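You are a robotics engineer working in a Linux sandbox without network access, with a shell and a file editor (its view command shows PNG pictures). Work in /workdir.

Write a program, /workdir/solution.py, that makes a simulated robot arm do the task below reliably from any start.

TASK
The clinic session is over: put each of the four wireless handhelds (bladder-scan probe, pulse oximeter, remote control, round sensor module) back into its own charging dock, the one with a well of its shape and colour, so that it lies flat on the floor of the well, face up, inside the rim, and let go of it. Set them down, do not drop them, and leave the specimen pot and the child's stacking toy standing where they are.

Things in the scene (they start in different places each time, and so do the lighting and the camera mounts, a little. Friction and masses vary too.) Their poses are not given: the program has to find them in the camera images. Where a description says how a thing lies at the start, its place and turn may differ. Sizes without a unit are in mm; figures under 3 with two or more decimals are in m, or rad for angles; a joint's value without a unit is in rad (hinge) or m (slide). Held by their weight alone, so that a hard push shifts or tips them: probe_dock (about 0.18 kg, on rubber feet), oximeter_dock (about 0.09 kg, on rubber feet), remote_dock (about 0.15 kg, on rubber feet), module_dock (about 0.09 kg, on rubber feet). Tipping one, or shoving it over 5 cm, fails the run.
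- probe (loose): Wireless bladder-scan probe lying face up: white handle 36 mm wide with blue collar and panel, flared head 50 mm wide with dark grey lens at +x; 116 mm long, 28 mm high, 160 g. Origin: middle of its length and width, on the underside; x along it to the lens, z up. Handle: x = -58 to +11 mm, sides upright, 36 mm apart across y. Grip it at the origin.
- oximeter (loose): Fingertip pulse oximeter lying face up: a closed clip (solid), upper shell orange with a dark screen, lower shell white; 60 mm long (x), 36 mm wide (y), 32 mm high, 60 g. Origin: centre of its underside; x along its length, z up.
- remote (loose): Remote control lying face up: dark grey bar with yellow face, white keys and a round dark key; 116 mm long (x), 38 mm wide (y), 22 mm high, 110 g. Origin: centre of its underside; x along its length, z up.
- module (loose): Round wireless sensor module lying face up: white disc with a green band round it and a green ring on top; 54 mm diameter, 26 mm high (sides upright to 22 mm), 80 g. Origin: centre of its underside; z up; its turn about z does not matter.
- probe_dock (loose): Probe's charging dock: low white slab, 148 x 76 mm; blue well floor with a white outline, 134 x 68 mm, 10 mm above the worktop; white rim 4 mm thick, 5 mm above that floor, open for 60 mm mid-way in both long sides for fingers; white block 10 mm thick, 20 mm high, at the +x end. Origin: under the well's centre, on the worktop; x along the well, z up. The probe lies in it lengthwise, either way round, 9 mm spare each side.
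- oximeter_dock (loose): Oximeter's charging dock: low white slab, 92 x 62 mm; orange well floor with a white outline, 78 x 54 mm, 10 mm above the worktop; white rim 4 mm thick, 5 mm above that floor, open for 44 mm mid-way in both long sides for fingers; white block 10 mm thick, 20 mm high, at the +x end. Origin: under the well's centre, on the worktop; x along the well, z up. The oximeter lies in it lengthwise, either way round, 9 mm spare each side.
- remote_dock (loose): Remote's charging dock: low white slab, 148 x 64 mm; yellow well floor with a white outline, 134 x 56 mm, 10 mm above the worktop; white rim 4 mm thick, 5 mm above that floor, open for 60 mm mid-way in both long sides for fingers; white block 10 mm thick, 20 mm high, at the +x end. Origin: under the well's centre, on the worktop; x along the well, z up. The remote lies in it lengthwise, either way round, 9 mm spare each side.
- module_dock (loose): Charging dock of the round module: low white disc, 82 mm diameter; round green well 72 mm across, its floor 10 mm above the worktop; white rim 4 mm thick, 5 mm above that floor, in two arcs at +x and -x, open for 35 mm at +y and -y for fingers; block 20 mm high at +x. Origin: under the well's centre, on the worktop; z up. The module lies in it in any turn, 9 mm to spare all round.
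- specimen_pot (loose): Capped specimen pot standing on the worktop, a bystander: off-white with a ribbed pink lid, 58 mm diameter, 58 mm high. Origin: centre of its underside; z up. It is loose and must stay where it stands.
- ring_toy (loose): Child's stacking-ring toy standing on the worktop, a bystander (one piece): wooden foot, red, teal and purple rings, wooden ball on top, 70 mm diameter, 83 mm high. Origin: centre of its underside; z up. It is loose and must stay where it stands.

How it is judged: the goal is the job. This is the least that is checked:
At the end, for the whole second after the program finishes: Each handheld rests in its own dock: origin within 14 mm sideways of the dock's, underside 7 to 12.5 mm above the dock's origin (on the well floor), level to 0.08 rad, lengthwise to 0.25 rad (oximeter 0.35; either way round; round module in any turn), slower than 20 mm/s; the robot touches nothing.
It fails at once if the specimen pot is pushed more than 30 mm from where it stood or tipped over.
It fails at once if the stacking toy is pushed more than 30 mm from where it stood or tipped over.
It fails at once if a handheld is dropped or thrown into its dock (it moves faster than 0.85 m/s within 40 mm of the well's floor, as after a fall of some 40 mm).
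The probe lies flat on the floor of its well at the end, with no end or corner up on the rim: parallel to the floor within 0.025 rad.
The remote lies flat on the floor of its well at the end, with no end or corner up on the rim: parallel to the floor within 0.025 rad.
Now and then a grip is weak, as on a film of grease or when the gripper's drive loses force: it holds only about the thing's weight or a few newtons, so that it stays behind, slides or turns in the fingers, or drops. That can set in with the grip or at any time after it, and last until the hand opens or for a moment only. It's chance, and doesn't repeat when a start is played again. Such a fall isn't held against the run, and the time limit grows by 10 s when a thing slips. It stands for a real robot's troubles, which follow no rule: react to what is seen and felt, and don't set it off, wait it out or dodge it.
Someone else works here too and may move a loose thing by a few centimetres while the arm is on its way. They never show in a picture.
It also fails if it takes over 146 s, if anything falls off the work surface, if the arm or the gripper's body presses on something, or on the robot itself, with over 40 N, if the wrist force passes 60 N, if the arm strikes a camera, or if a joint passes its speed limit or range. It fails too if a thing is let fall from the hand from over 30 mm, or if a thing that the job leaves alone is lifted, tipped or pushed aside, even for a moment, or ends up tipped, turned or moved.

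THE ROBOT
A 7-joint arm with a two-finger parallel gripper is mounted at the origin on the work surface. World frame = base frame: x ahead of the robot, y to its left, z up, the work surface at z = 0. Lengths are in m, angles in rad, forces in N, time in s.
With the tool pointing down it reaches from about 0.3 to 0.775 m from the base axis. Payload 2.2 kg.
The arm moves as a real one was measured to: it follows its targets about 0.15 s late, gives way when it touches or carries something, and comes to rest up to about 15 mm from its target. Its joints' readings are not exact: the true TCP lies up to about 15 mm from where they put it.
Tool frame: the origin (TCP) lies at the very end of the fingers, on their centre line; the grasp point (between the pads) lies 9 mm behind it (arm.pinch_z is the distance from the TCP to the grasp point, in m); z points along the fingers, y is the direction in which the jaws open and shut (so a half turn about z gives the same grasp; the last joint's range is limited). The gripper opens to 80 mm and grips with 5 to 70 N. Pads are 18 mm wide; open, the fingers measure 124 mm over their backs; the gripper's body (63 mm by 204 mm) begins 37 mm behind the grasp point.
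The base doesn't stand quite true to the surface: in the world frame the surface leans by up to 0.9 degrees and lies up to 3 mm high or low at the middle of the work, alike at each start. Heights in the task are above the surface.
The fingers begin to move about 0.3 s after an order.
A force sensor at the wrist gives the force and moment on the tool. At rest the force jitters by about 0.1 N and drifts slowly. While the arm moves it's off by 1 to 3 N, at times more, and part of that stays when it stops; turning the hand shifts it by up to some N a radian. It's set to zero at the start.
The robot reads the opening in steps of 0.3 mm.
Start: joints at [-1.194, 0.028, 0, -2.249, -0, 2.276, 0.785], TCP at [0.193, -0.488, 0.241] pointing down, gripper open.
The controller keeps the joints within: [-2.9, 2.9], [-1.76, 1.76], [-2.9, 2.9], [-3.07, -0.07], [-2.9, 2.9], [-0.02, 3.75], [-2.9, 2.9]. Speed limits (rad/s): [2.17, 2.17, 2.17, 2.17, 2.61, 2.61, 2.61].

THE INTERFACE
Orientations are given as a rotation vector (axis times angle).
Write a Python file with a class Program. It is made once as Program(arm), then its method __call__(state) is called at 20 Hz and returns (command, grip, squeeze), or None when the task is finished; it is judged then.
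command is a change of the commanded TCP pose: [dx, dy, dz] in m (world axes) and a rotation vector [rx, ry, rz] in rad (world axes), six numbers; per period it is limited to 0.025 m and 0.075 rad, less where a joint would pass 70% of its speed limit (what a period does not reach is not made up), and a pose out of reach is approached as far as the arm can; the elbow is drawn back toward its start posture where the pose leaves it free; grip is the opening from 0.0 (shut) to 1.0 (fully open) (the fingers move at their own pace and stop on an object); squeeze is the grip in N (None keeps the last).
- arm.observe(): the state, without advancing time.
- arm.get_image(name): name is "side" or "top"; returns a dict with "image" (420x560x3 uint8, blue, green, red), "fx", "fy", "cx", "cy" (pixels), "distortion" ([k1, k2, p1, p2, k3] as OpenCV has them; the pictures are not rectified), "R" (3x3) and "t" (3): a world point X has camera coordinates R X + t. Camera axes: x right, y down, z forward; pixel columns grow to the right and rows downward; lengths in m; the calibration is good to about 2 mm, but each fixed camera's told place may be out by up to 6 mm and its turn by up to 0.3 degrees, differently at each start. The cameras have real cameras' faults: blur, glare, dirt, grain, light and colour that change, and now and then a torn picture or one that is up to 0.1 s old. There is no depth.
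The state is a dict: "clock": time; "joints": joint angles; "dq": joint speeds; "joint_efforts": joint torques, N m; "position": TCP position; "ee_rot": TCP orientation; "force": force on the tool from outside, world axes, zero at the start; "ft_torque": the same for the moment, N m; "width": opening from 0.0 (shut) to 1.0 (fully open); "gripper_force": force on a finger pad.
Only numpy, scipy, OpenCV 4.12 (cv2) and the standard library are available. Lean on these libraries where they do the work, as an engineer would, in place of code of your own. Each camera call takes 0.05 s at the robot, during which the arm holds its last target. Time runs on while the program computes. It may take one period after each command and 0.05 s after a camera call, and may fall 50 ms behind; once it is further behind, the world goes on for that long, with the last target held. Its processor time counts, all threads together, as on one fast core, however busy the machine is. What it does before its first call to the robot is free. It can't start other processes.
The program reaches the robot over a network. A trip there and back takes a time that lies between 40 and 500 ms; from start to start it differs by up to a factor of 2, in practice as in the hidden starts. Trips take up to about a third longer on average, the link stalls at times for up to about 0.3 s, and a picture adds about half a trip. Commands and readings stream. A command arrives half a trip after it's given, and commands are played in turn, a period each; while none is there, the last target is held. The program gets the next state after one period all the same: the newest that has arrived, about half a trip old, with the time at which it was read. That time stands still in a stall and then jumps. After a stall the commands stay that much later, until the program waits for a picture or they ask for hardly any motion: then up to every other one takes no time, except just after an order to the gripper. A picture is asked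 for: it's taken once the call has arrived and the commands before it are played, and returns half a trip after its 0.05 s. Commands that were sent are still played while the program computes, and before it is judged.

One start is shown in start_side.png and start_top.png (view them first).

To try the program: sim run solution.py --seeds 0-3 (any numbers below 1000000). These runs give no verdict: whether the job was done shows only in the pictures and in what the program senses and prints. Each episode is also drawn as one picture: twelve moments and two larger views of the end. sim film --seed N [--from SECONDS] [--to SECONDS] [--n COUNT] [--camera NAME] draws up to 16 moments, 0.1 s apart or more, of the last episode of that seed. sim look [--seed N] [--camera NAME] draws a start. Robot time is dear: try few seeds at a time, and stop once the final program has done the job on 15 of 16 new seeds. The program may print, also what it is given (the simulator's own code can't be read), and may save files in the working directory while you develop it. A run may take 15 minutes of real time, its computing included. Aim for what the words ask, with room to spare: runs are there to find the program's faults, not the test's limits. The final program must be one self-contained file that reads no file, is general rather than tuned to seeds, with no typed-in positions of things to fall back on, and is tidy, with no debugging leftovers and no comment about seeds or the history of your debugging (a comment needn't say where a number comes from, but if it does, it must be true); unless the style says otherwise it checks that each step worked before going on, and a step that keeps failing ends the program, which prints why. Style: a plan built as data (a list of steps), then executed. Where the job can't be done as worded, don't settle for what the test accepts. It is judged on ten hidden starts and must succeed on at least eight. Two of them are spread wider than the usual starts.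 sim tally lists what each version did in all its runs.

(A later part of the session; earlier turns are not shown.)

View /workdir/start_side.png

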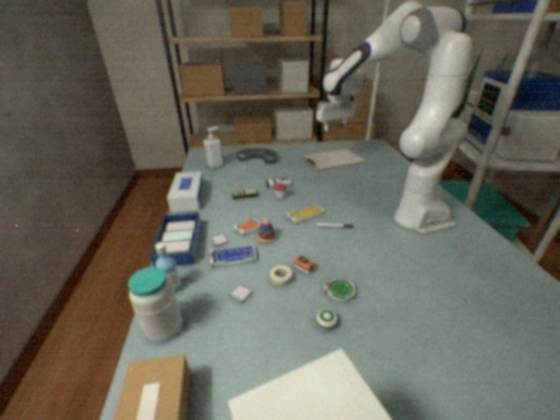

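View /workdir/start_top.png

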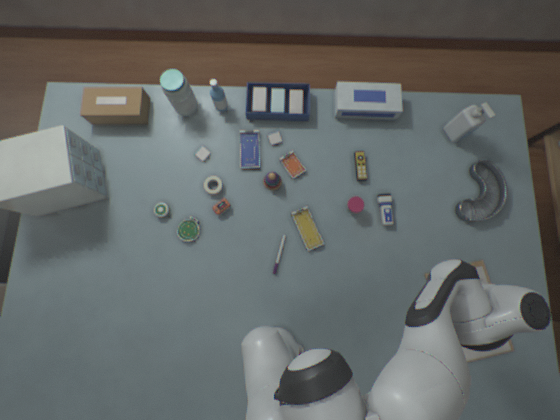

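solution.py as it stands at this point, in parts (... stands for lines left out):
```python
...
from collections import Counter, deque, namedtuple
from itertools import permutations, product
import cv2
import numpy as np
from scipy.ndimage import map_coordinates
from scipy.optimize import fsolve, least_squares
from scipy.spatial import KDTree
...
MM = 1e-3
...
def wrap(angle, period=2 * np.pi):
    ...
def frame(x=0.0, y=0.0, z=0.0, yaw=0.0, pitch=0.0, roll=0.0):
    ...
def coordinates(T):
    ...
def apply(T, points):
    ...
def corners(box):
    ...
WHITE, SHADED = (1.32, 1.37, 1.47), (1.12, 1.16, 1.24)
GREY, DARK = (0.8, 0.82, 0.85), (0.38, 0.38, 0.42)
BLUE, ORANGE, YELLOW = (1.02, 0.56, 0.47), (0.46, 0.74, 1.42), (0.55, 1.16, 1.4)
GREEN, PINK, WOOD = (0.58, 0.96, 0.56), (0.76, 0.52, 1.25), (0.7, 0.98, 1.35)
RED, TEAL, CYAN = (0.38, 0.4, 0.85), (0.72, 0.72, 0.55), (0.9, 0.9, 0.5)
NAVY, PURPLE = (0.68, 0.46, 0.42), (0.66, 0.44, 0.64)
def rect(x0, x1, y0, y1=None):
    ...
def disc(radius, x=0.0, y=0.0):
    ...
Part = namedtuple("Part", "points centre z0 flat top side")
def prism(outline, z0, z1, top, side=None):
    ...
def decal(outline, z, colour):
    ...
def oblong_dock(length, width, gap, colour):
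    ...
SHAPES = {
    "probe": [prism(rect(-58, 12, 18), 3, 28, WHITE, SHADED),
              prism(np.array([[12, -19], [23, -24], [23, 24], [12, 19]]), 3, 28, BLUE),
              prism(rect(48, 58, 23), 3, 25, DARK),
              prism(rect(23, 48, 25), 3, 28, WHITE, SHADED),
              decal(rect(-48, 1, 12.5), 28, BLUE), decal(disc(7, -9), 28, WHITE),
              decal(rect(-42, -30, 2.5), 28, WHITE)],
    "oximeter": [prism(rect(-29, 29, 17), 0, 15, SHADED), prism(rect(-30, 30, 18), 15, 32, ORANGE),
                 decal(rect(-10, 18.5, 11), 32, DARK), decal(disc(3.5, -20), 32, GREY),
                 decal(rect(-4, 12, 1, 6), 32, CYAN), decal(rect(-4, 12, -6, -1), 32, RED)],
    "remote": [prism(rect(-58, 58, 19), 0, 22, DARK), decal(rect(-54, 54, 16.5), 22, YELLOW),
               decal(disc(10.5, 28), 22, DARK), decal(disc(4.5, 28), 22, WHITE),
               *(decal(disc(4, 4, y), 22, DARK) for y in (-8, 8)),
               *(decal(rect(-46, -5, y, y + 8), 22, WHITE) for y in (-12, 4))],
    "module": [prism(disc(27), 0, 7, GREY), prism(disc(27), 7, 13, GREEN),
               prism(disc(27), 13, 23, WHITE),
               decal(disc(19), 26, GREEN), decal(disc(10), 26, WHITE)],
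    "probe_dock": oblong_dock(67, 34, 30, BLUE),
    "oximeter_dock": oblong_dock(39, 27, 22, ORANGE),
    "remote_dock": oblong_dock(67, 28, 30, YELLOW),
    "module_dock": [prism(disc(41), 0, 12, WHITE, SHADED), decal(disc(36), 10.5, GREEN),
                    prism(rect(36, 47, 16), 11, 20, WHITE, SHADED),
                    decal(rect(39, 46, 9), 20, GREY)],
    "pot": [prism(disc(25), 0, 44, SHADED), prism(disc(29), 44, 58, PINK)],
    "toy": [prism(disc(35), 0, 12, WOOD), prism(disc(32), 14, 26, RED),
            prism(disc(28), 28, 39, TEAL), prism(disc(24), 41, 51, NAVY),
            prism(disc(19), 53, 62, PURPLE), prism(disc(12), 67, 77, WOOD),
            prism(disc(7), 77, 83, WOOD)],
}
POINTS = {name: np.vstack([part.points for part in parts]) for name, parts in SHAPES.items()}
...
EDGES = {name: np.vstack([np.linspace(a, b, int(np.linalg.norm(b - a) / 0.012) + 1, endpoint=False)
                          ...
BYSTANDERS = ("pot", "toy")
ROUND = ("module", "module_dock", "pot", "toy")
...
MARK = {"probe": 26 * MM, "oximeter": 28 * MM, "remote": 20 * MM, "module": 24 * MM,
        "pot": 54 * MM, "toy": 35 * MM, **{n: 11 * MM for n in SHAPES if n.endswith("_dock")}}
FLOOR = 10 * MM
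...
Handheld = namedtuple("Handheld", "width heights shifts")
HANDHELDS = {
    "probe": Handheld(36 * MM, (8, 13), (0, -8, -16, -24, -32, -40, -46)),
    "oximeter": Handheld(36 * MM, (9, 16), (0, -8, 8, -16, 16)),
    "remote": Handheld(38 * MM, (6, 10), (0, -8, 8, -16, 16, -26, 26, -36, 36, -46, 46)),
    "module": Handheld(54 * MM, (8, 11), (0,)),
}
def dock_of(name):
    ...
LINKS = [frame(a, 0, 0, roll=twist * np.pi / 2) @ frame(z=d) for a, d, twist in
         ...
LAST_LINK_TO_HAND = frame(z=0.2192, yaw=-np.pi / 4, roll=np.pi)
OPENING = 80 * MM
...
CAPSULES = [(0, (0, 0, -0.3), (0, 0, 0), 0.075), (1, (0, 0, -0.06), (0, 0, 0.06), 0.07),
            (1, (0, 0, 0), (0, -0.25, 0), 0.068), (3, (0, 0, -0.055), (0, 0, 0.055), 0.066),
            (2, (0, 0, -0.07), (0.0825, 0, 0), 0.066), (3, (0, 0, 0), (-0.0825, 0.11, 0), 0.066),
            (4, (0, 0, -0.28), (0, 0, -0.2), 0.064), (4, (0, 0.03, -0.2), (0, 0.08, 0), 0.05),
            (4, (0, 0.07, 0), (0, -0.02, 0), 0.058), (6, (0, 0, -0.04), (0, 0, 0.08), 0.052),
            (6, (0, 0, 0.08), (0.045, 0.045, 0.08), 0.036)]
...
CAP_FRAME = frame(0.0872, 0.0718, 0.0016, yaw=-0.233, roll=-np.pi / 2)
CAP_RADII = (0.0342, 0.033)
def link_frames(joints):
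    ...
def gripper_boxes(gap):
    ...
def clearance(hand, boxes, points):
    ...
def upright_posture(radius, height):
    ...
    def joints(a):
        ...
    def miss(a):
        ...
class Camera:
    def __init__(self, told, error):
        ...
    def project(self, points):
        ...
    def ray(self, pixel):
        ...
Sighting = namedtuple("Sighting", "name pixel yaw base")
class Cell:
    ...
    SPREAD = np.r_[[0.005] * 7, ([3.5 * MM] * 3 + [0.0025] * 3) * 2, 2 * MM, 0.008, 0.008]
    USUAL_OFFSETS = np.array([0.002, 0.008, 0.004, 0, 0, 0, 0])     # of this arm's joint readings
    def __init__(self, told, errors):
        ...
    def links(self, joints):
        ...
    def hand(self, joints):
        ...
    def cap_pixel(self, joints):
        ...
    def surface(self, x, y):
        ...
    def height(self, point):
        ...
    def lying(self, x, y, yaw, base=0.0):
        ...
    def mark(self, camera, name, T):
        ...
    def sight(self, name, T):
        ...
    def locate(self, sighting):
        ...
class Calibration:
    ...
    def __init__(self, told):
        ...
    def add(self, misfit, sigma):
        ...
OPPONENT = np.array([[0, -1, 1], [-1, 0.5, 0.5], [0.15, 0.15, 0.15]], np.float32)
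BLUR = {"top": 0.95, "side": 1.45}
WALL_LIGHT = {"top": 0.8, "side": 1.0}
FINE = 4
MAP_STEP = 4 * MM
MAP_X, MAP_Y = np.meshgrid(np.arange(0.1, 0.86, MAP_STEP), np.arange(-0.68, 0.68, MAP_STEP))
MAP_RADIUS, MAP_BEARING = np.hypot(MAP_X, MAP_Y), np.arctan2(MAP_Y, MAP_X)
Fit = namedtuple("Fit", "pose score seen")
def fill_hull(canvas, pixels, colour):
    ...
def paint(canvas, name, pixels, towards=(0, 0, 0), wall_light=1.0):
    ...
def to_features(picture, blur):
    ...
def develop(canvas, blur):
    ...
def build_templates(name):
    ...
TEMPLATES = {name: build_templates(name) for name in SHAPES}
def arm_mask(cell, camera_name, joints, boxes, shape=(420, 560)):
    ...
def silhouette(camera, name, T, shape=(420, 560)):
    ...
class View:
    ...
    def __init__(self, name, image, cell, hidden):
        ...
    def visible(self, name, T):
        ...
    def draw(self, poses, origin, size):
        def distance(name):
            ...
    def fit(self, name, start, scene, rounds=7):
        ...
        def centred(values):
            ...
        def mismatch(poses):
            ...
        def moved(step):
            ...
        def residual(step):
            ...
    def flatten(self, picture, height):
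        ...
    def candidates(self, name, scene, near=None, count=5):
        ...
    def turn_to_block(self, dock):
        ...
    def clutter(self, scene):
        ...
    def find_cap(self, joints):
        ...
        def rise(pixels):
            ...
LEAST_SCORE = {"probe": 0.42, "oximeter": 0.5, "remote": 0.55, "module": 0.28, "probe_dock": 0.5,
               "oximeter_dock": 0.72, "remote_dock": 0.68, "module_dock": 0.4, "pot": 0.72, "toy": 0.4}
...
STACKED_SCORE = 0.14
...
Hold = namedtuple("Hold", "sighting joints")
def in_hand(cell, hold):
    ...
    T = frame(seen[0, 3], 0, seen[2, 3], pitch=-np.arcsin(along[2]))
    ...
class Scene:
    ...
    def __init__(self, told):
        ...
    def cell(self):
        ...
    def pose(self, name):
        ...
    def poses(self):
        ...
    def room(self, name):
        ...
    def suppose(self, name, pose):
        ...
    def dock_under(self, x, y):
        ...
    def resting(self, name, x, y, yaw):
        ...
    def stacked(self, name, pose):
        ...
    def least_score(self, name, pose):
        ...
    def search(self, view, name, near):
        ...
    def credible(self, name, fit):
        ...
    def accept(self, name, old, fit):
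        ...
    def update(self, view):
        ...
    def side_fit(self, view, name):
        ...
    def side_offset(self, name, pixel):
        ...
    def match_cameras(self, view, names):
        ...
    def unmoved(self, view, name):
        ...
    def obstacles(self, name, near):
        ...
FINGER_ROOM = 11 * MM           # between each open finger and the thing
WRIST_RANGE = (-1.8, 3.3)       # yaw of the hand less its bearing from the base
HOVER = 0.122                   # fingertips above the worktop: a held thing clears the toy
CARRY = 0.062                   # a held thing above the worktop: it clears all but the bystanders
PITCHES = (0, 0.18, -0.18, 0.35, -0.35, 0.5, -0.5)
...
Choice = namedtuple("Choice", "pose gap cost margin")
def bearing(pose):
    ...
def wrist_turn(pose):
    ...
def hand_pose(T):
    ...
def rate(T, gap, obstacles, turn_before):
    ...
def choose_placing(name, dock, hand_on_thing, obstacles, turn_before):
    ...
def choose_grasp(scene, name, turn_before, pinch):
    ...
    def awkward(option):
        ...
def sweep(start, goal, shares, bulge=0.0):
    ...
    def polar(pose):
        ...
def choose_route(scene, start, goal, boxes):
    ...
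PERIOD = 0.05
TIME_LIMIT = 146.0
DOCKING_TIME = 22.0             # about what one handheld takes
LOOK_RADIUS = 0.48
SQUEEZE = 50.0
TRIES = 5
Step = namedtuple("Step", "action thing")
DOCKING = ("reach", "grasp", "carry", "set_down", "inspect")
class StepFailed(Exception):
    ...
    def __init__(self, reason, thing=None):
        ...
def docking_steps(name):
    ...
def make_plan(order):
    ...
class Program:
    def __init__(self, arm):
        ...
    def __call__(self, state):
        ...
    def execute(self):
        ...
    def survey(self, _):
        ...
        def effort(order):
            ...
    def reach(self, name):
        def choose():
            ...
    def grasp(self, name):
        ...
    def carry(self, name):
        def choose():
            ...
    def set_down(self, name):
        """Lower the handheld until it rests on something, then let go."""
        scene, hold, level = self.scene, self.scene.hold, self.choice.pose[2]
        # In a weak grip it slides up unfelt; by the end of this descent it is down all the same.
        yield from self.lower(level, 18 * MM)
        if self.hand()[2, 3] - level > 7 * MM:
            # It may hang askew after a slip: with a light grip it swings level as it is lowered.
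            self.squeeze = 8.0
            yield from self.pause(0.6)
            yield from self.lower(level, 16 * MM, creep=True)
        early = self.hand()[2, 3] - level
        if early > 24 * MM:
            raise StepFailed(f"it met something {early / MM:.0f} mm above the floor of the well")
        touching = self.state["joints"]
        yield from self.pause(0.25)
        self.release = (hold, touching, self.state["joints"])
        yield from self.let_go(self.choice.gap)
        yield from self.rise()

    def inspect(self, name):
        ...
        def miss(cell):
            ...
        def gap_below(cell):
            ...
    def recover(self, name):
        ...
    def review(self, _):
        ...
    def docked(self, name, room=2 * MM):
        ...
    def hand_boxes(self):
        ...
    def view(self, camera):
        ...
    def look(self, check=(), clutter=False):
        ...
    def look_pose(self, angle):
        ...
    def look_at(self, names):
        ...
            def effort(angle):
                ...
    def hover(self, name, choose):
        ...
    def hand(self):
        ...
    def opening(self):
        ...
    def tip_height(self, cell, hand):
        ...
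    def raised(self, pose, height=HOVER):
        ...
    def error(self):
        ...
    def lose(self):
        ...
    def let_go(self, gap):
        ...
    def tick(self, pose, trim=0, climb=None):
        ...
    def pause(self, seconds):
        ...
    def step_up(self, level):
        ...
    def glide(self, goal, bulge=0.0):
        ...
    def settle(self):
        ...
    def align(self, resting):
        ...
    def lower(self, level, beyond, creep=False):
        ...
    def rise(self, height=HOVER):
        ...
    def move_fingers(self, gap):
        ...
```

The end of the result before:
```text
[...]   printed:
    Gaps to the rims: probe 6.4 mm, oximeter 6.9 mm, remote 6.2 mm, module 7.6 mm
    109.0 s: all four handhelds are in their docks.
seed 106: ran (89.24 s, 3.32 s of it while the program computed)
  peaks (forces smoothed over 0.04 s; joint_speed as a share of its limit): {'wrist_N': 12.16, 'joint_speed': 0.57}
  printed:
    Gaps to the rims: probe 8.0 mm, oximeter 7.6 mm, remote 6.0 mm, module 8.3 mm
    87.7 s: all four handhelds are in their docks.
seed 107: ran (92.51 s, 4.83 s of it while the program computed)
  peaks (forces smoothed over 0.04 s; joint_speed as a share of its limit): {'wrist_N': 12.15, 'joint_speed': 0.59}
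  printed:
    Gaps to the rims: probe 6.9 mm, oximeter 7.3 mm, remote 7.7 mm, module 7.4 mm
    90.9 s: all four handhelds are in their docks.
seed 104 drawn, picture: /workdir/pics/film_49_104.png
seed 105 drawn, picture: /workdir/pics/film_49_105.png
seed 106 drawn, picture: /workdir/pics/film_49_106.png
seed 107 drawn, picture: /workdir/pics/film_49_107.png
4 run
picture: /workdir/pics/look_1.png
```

```bash
cd /workdir && cat > ba.py <<'E'
import sys,subprocess,glob,cv2,numpy as np
rows=[]
for s in sys.argv[1:]:
    p=subprocess.run(['sim','look','--seed',s,'--camera','top'],capture_output=True,text=True).stdout.split()[-1]
    a=cv2.imread(p); b=cv2.imread(sorted(glob.glob(f'pics/film_*_{s}.png'))[-1])[675:,:600]
    a=cv2.resize(a,(600,450),interpolation=cv2.INTER_CUBIC)
    a,b=[cv2.resize(x[110:340,120:480],None,fx=1.7,fy=1.7,interpolation=cv2.INTER_CUBIC) for x in (a,b)]
    ga,gb=[cv2.cvtColor(x,cv2.COLOR_BGR2GRAY).astype(float) for x in (a,b)]; ga*=140/np.median(ga); gb*=140/np.median(gb)
    o=np.uint8(np.clip(np.dstack([gb,gb,ga]),0,255)); b=np.uint8(np.clip(b*(140/np.median(b)),0,255)); cv2.putText(b,s,(5,20),0,.7,(0,255,255),2)
    rows.append(np.hstack([b,o]))
cv2.imwrite('v.png',np.vstack(rows))
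E
python3 ba.py 100 101 102 103; cp v.png v1.png; python3 ba.py 104 105 106 107; cp v.png v2.png
```

View /workdir/v1.png

View /workdir/v2.png

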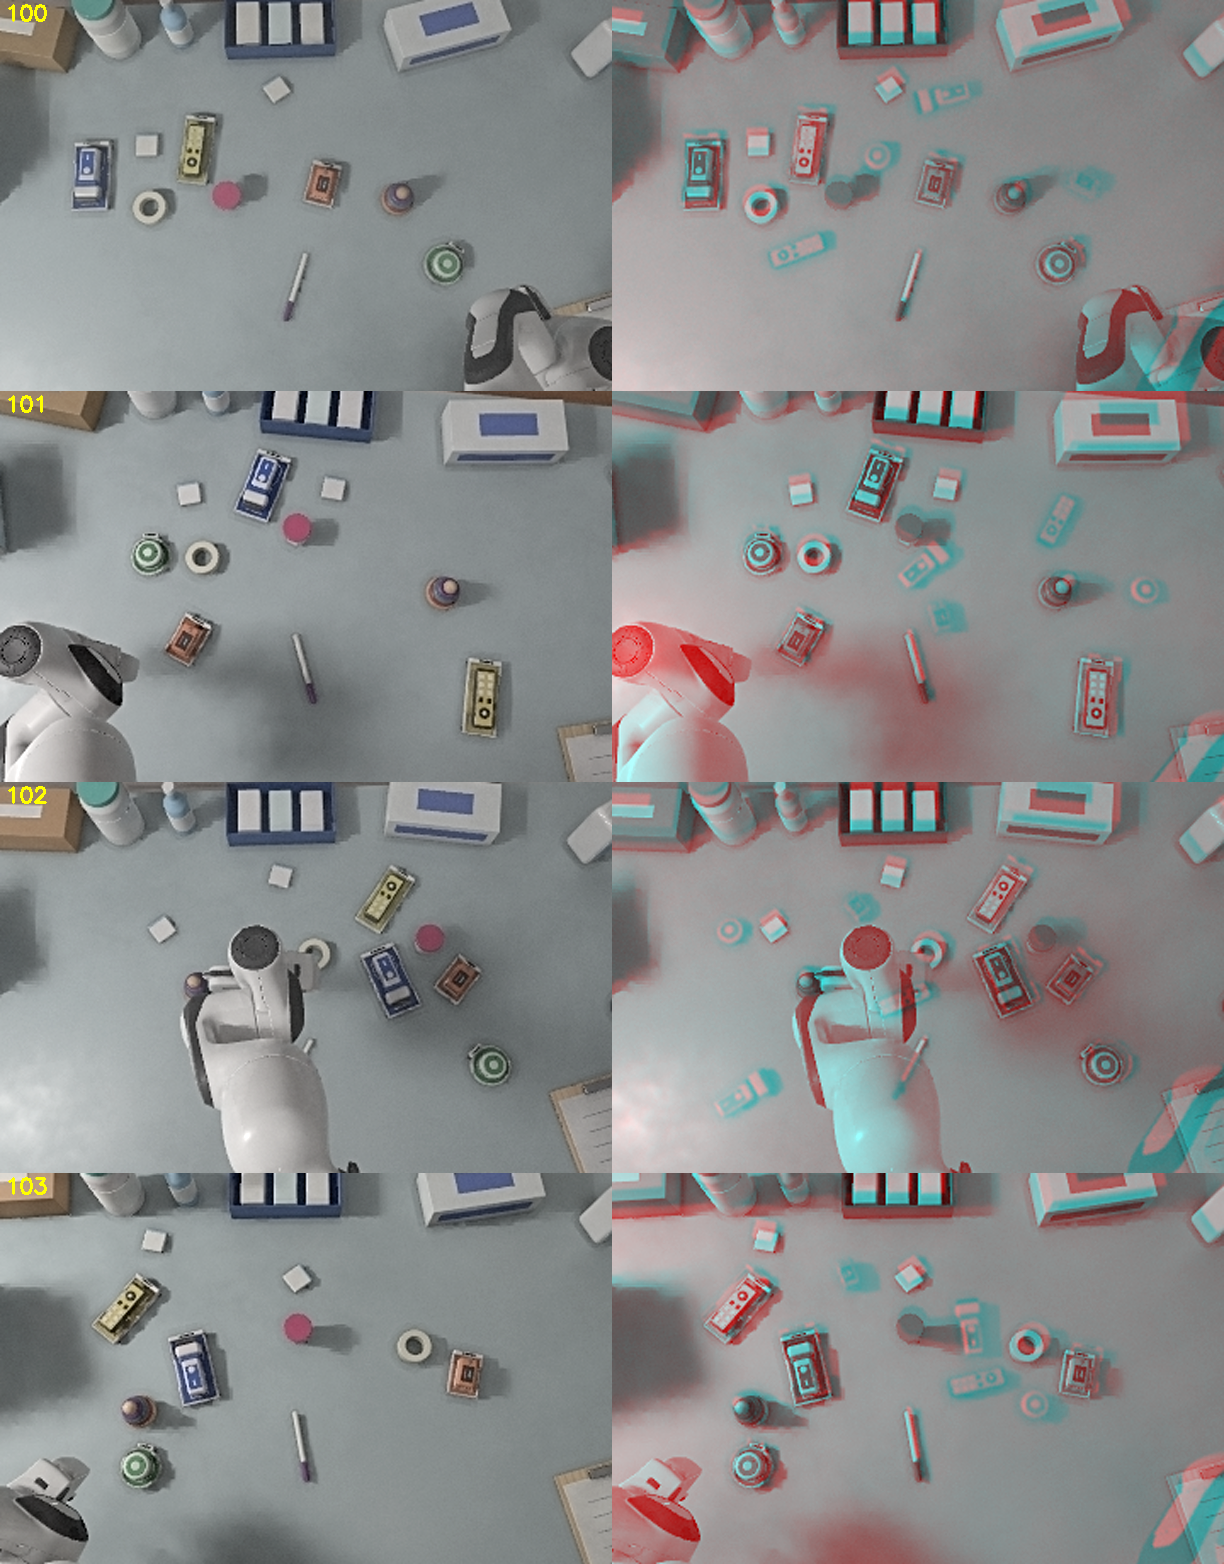

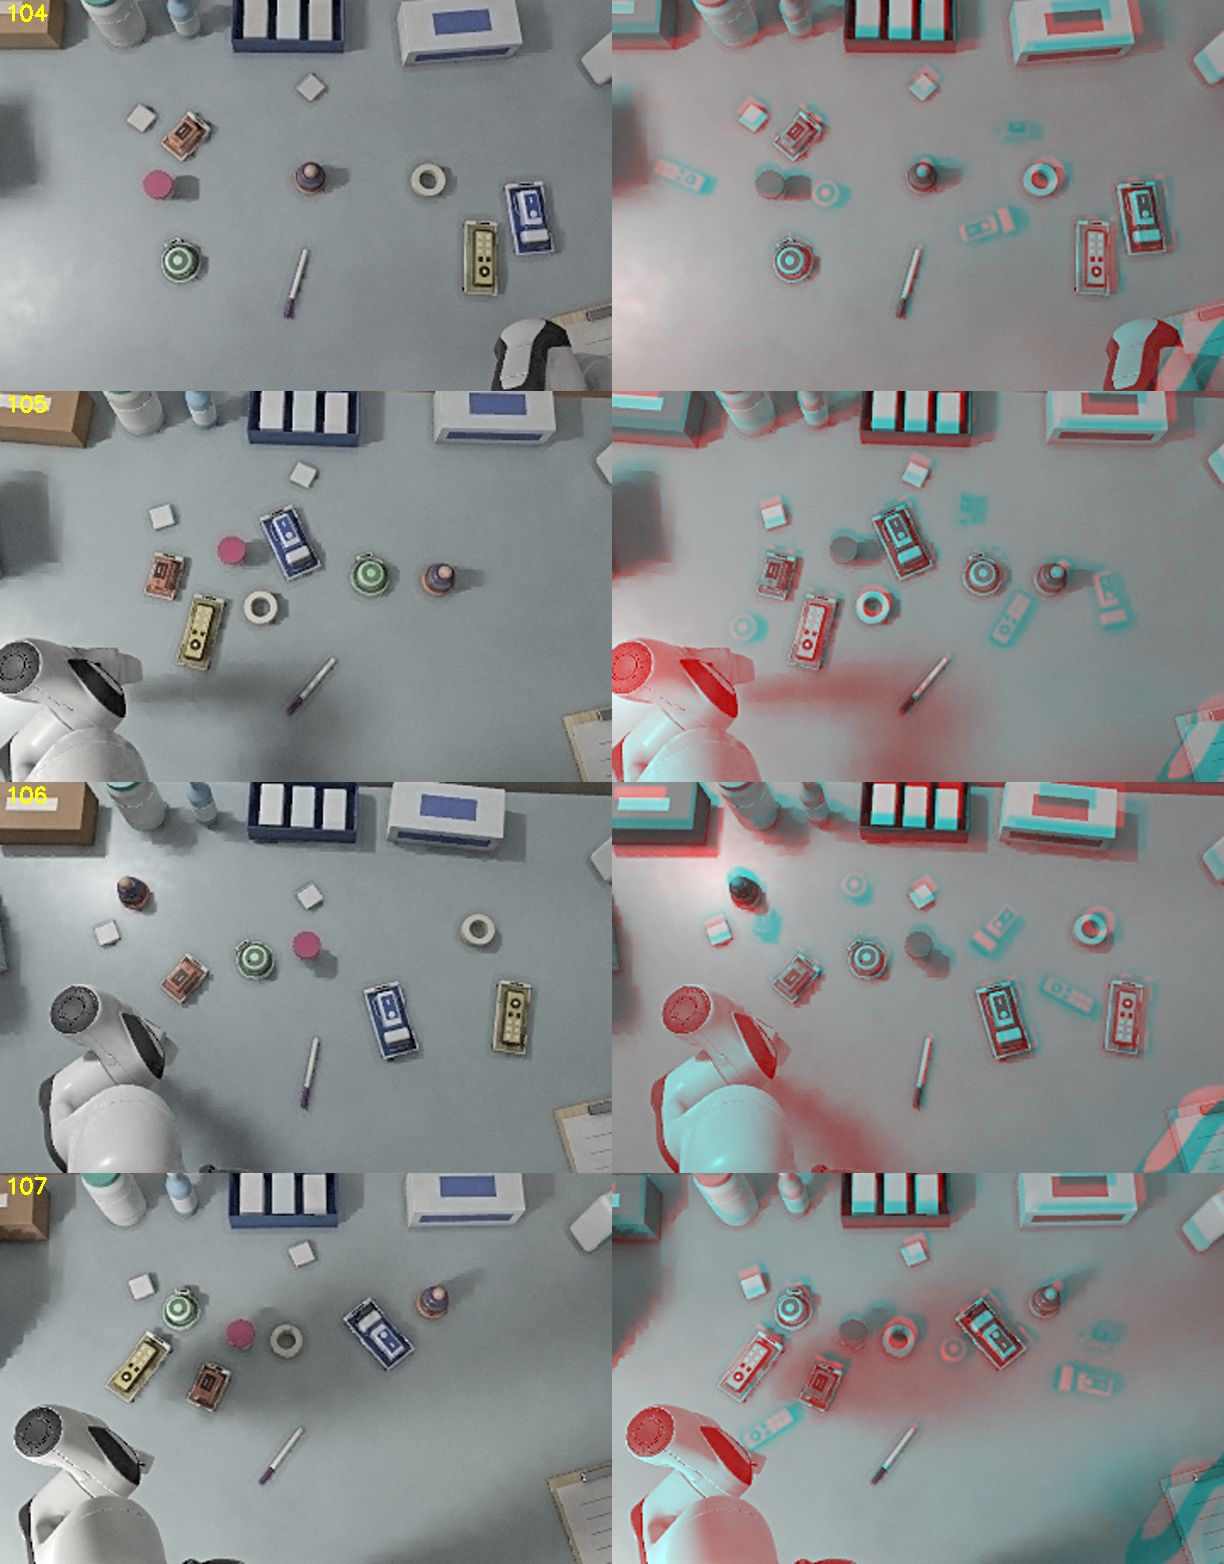

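```bash
cd /workdir && python3 - <<'E'
s=open('ba.py').read()
s=s.replace("    a=cv2.resize(a,(600,450),interpolation=cv2.INTER_CUBIC)\n","""    a=cv2.resize(a,(600,450),interpolation=cv2.INTER_CUBIC)
    f=cv2.SIFT_create(contrastThreshold=.015); (ka,da),(kb,db)=f.detectAndCompute(a,None),f.detectAndCompute(b,None)
    m=[x for x,y in cv2.BFMatcher().knnMatch(da,db,2) if x.distance<.75*y.distance]
    H,_=cv2.estimateAffine2D(np.float32([ka[x.queryIdx].pt for x in m]),np.float32([kb[x.trainIdx].pt for x in m]),ransacReprojThreshold=1.2); a=cv2.warpAffine(a,H,(600,450),flags=cv2.INTER_CUBIC)
""")
open('ba.py','w').write(s)
E
sim run solution.py --seeds 108-111; python3 ba.py 102 103 104 105; cp v.png v1.png; python3 ba.py 108 109 110 111; cp v.png v2.png
```

View /workdir/v1.png

View /workdir/v2.png

```text
seed 108: ran (97.22 s, 4.06 s of it while the program computed)
  peaks (forces smoothed over 0.04 s; joint_speed as a share of its limit): {'wrist_N': 16.07, 'joint_speed': 0.61}; upsets: ['probe was moved 27 mm at 5.8 s']
  printed:
    Gaps to the rims: probe 8.5 mm, oximeter 6.9 mm, remote 7.9 mm, module 8.4 mm
    95.7 s: all four handhelds are in their docks.
seed 109: ran (95.49 s, 3.96 s of it while the program computed)
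  peaks (forces smoothed over 0.04 s; joint_speed as a share of its limit): {'wrist_N': 12.42, 'joint_speed': 0.54}
  printed:
    Gaps to the rims: probe 7.2 mm, oximeter 7.3 mm, remote 7.6 mm, module 7.9 mm
    94.0 s: all four handhelds are in their docks.
seed 110: ran (91.35 s, 3.9 s of it while the program computed)
  peaks (forces smoothed over 0.04 s; joint_speed as a share of its limit): {'wrist_N': 10.26, 'joint_speed': 0.5}
  printed:
    Gaps to the rims: probe 6.8 mm, oximeter 4.8 mm, remote 7.1 mm, module 8.2 mm
    89.9 s: all four handhelds are in their docks.
seed 111: ran (87.75 s, 3.74 s of it while the program computed)
  peaks (forces smoothed over 0.04 s; joint_speed as a share of its limit): {'wrist_N': 10.97, 'joint_speed': 0.64}
  printed:
    Gaps to the rims: probe 7.1 mm, oximeter 7.5 mm, remote 7.7 mm, module 7.6 mm
    86.3 s: all four handhelds are in their docks.
seed 108 drawn, picture: /workdir/pics/film_53_108.png
seed 109 drawn, picture: /workdir/pics/film_53_109.png
seed 110 drawn, picture: /workdir/pics/film_53_110.png
seed 111 drawn, picture: /workdir/pics/film_53_111.png
4 run
```

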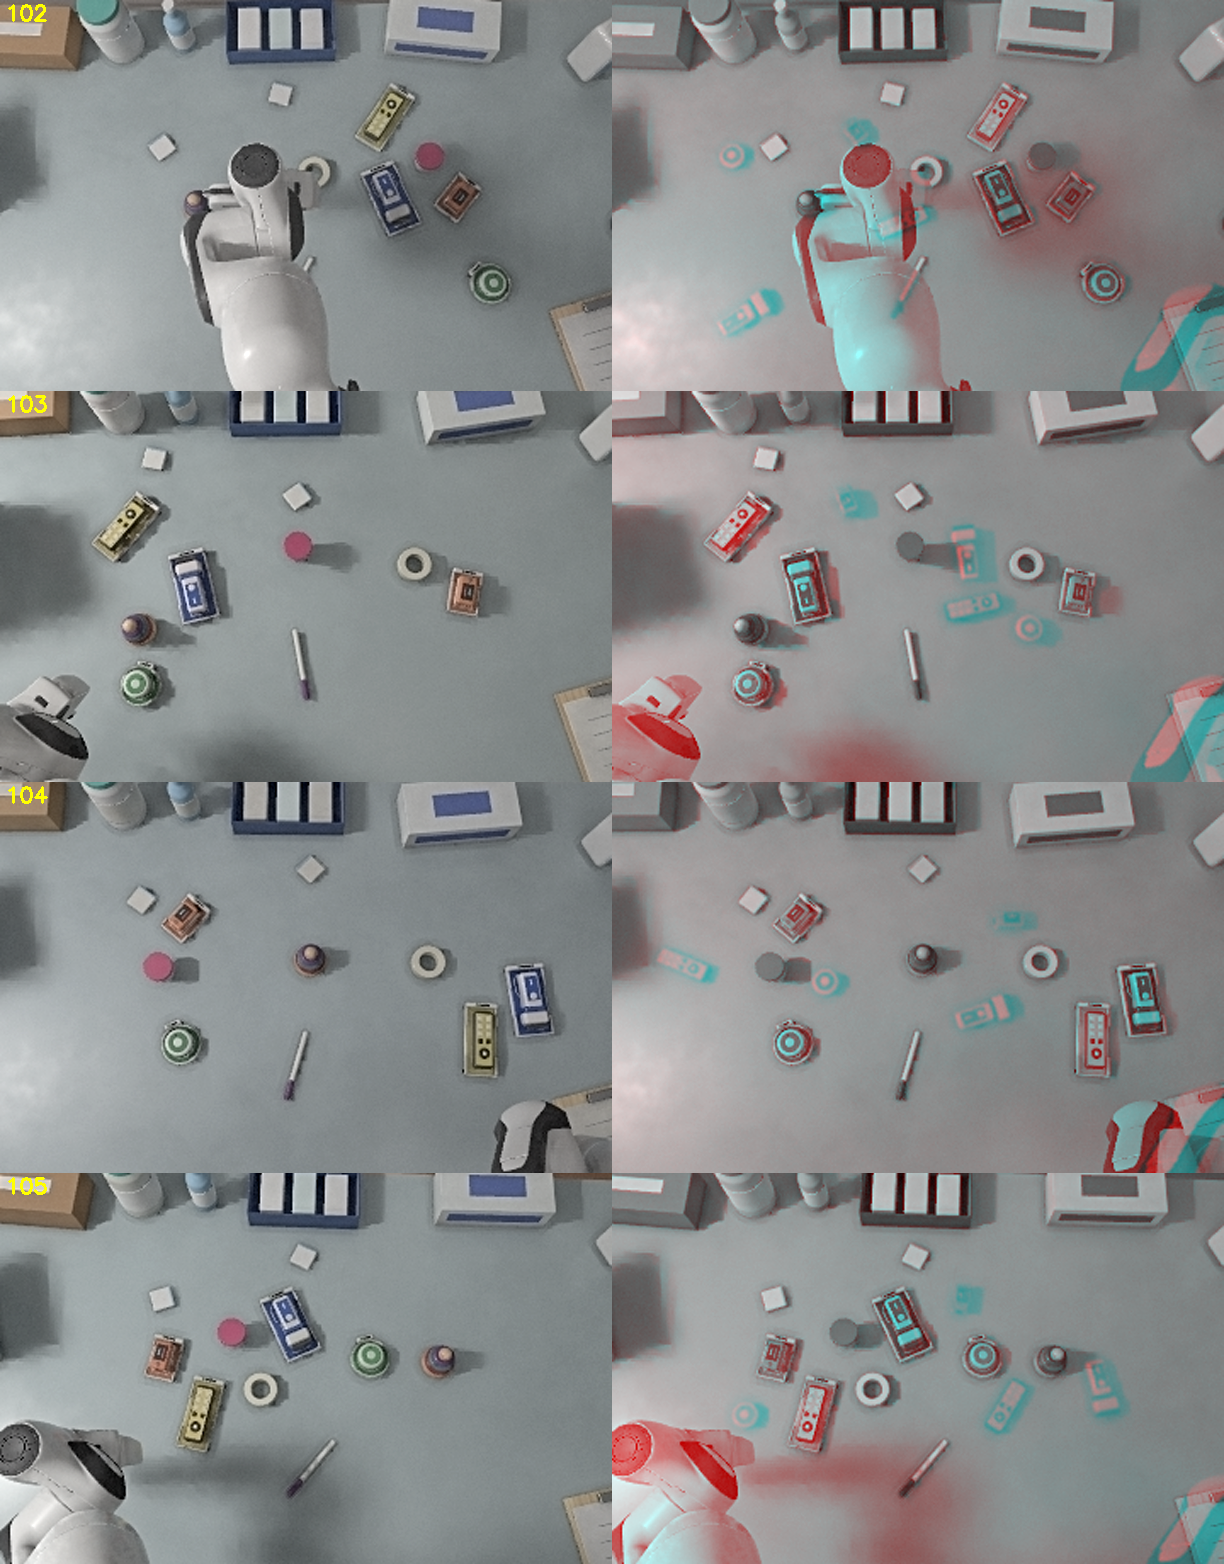

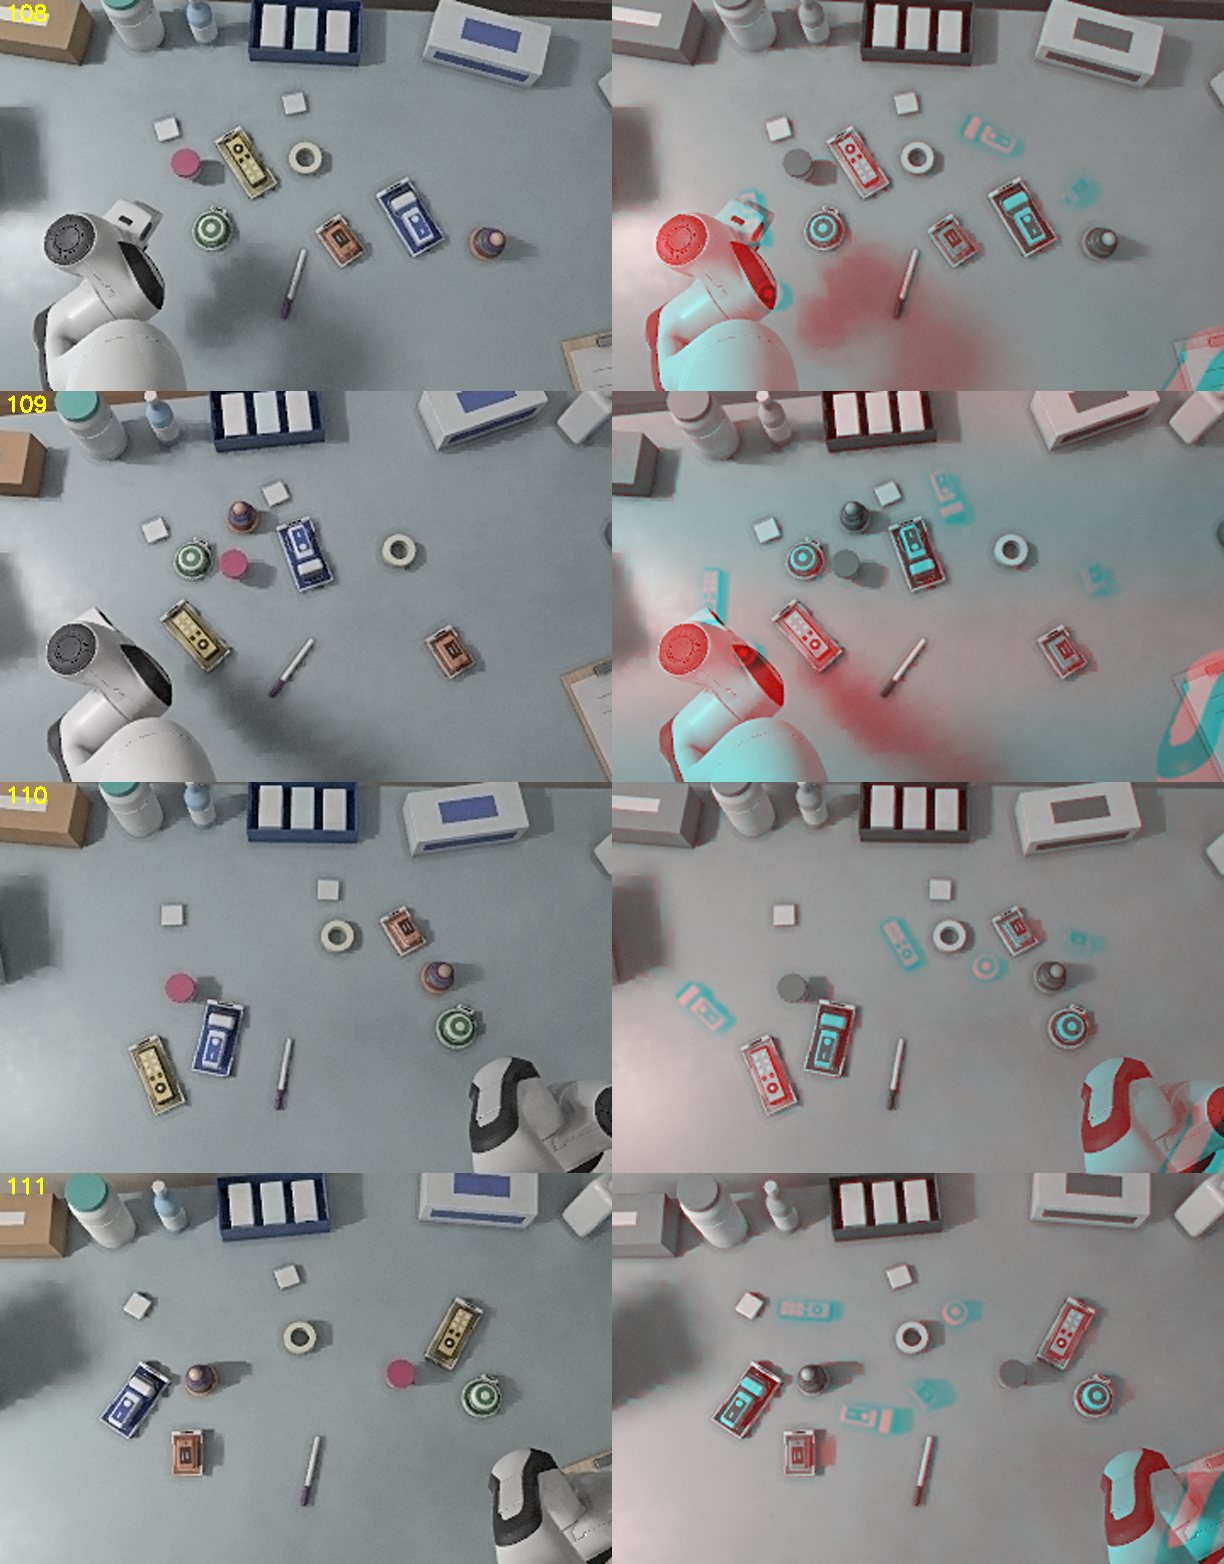

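```bash
cd /workdir && sim run solution.py --seeds 112-115; python3 ba.py 100 101 106 107; cp v.png v1.png; python3 ba.py 112 113 114 115; cp v.png v2.png; sim tally | tail -25; md5sum solution.py; grep -nEi "seed|debug|open\(|pickle|todo|print" solution.py; python3 -m pyflakes solution.py
```

View /workdir/v1.png

View /workdir/v2.png

```text
seed 112: ran (91.9 s, 2.33 s of it while the program computed)
  peaks (forces smoothed over 0.04 s; joint_speed as a share of its limit): {'wrist_N': 10.4, 'joint_speed': 0.48}
  printed:
    Gaps to the rims: probe 7.5 mm, oximeter 6.4 mm, remote 6.1 mm, module 6.9 mm
    90.4 s: all four handhelds are in their docks.
seed 113: ran (95.33 s, 3.16 s of it while the program computed)
  peaks (forces smoothed over 0.04 s; joint_speed as a share of its limit): {'wrist_N': 14.75, 'joint_speed': 0.65}
  printed:
    Gaps to the rims: probe 7.8 mm, oximeter 5.7 mm, remote 8.2 mm, module 8.5 mm
    93.8 s: all four handhelds are in their docks.
seed 114: ran (112.65 s, 4.15 s of it while the program computed)
  peaks (forces smoothed over 0.04 s; joint_speed as a share of its limit): {'wrist_N': 11.23, 'joint_speed': 0.62}
  printed:
    34.9 s: carry module failed: it slipped out of the fingers
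    Gaps to the rims: probe 6.4 mm, oximeter 4.9 mm, remote 5.6 mm, module 8.9 mm
    111.2 s: all four handhelds are in their docks.
seed 115: ran (113.49 s, 3.78 s of it while the program computed)
  peaks (forces smoothed over 0.04 s; joint_speed as a share of its limit): {'wrist_N': 12.43, 'joint_speed': 0.7}
  printed:
    72.3 s: inspect oximeter failed: it does not lie clear of the rim
    Gaps to the rims: probe 7.6 mm, oximeter 8.0 mm, remote 6.9 mm, module 7.5 mm
    112.0 s: all four handhelds are in their docks.
seed 112 drawn, picture: /workdir/pics/film_57_112.png
seed 113 drawn, picture: /workdir/pics/film_57_113.png
seed 114 drawn, picture: /workdir/pics/film_57_114.png
seed 115 drawn, picture: /workdir/pics/film_57_115.png
4 run
versions 1-6: 17 runs
version 7, dev.py: 3 runs, on seeds 2,4,9; peak wrist force 12 N, highest fall 0 mm, largest shift of a thing to be left alone 0 mm
version 8, dev.py: 4 runs, on seeds 3,5-6,11; peak wrist force 14 N, highest fall 0 mm, largest shift of a thing to be left alone 0 mm
version 9, dev.py: 6 runs, on seeds 12-17; peak wrist force 14 N, highest fall 18 mm, largest shift of a thing to be left alone 0 mm
version 10, devi.py: 1 runs, on seeds 15; peak wrist force 11 N, highest fall 0 mm, largest shift of a thing to be left alone 0 mm
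version 11, devi.py: 1 runs, on seeds 16; peak wrist force 13 N, highest fall 1 mm, largest shift of a thing to be left alone 0 mm
version 12, devi.py: 1 runs, on seeds 14; peak wrist force 8 N, highest fall 107 mm, largest shift of a thing to be left alone 0 mm
version 13, devi.py: 1 runs, on seeds 15; peak wrist force 10 N, highest fall 88 mm, largest shift of a thing to be left alone 0 mm
version 14, devi.py: 1 runs, on seeds 14; peak wrist force 15 N, highest fall 46 mm, largest shift of a thing to be left alone 0 mm
version 15, devi.py: 1 runs, on seeds 15; peak wrist force 12 N, highest fall 35 mm, largest shift of a thing to be left alone 0 mm
version 16, dev.py: 4 runs, on seeds 20-23; peak wrist force 15 N, highest fall 0 mm, largest shift of a thing to be left alone 0 mm
version 17, dev.py: 1 runs, on seeds 23; peak wrist force 15 N, highest fall 0 mm, largest shift of a thing to be left alone 0 mm
version 18, solution.py as it stands: 16 runs, on seeds 100-115; peak wrist force 16 N, highest fall 0 mm, largest shift of a thing to be left alone 0 mm
4ae3df8e5c6407eac78cb1e5db1d9b80  solution.py
964:                print(f"{self.state['clock']:.1f} s: {label} failed: {failure}")
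968:                    print(f"Giving up: {label} keeps failing.")
976:        print(f"{self.state['clock']:.1f} s: all four handhelds are in their docks.")
1111:        print("Gaps to the rims: " + ", ".join(f"{name} {self.scene.room(name) / MM:.1f} mm"
solution.py:1049:9: local variable 'scene' is assigned to but never used
```

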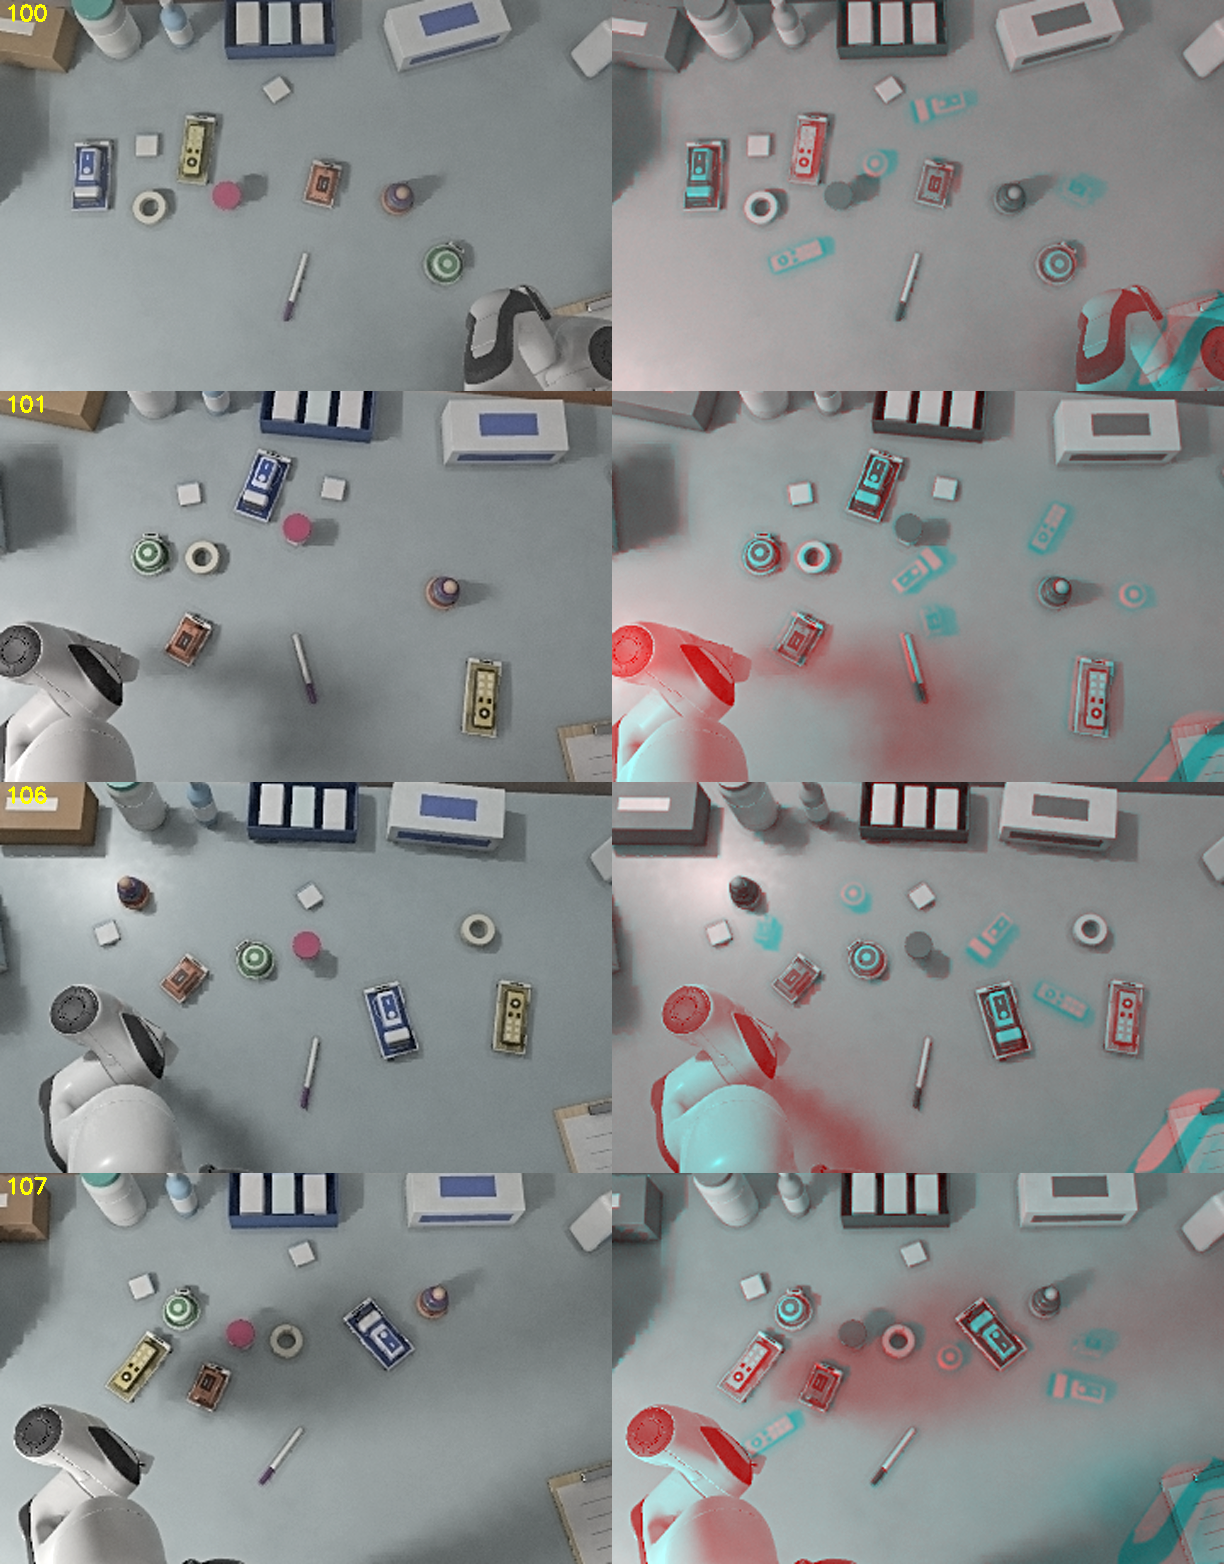

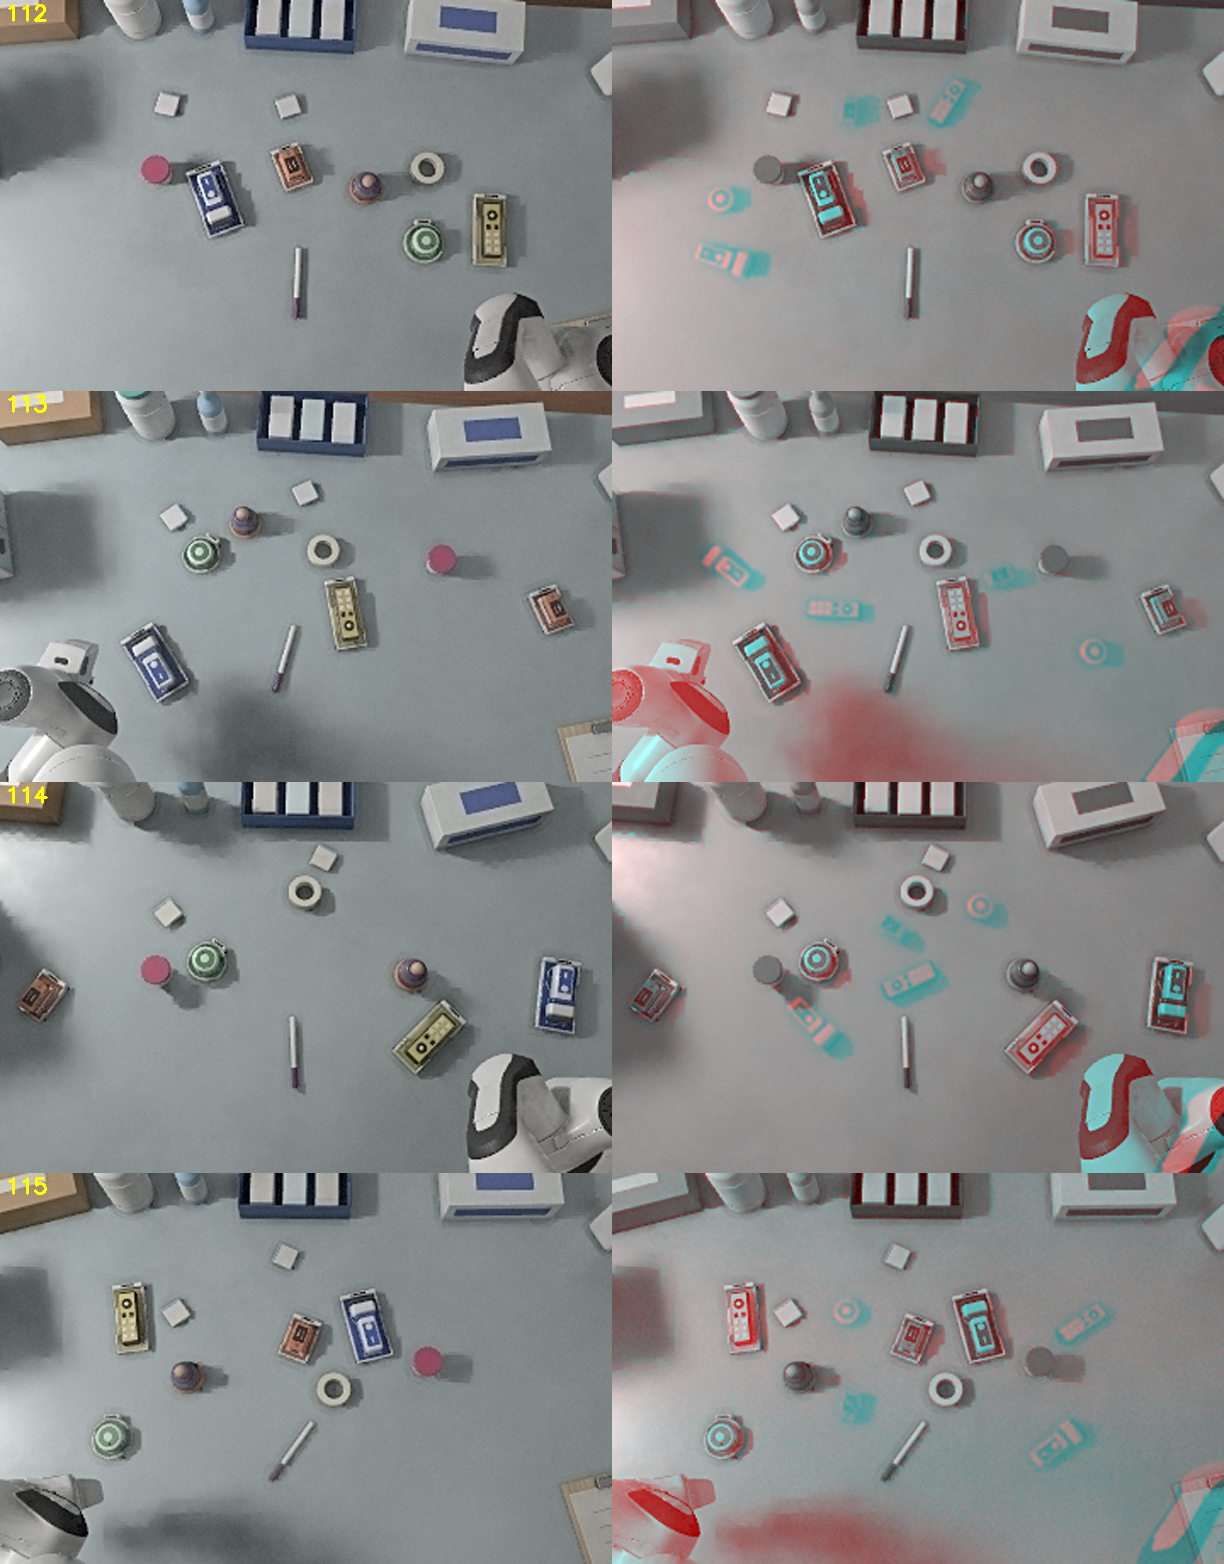

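```bash
cd /workdir && md5sum solution.py && cp solution.py sol_tested.py && sed -i 's/scene, hold, level = self.scene, self.scene.hold, self.choice.pose\[2\]/hold, level = self.scene.hold, self.choice.pose[2]/' solution.py && diff sol_tested.py solution.py; python3 -m pyflakes solution.py && python3 -c "import solution; print('imports ok')"
```

```text
4ae3df8e5c6407eac78cb1e5db1d9b80  solution.py
1049c1049
<         scene, hold, level = self.scene, self.scene.hold, self.choice.pose[2]
---
>         hold, level = self.scene.hold, self.choice.pose[2]
imports ok
```

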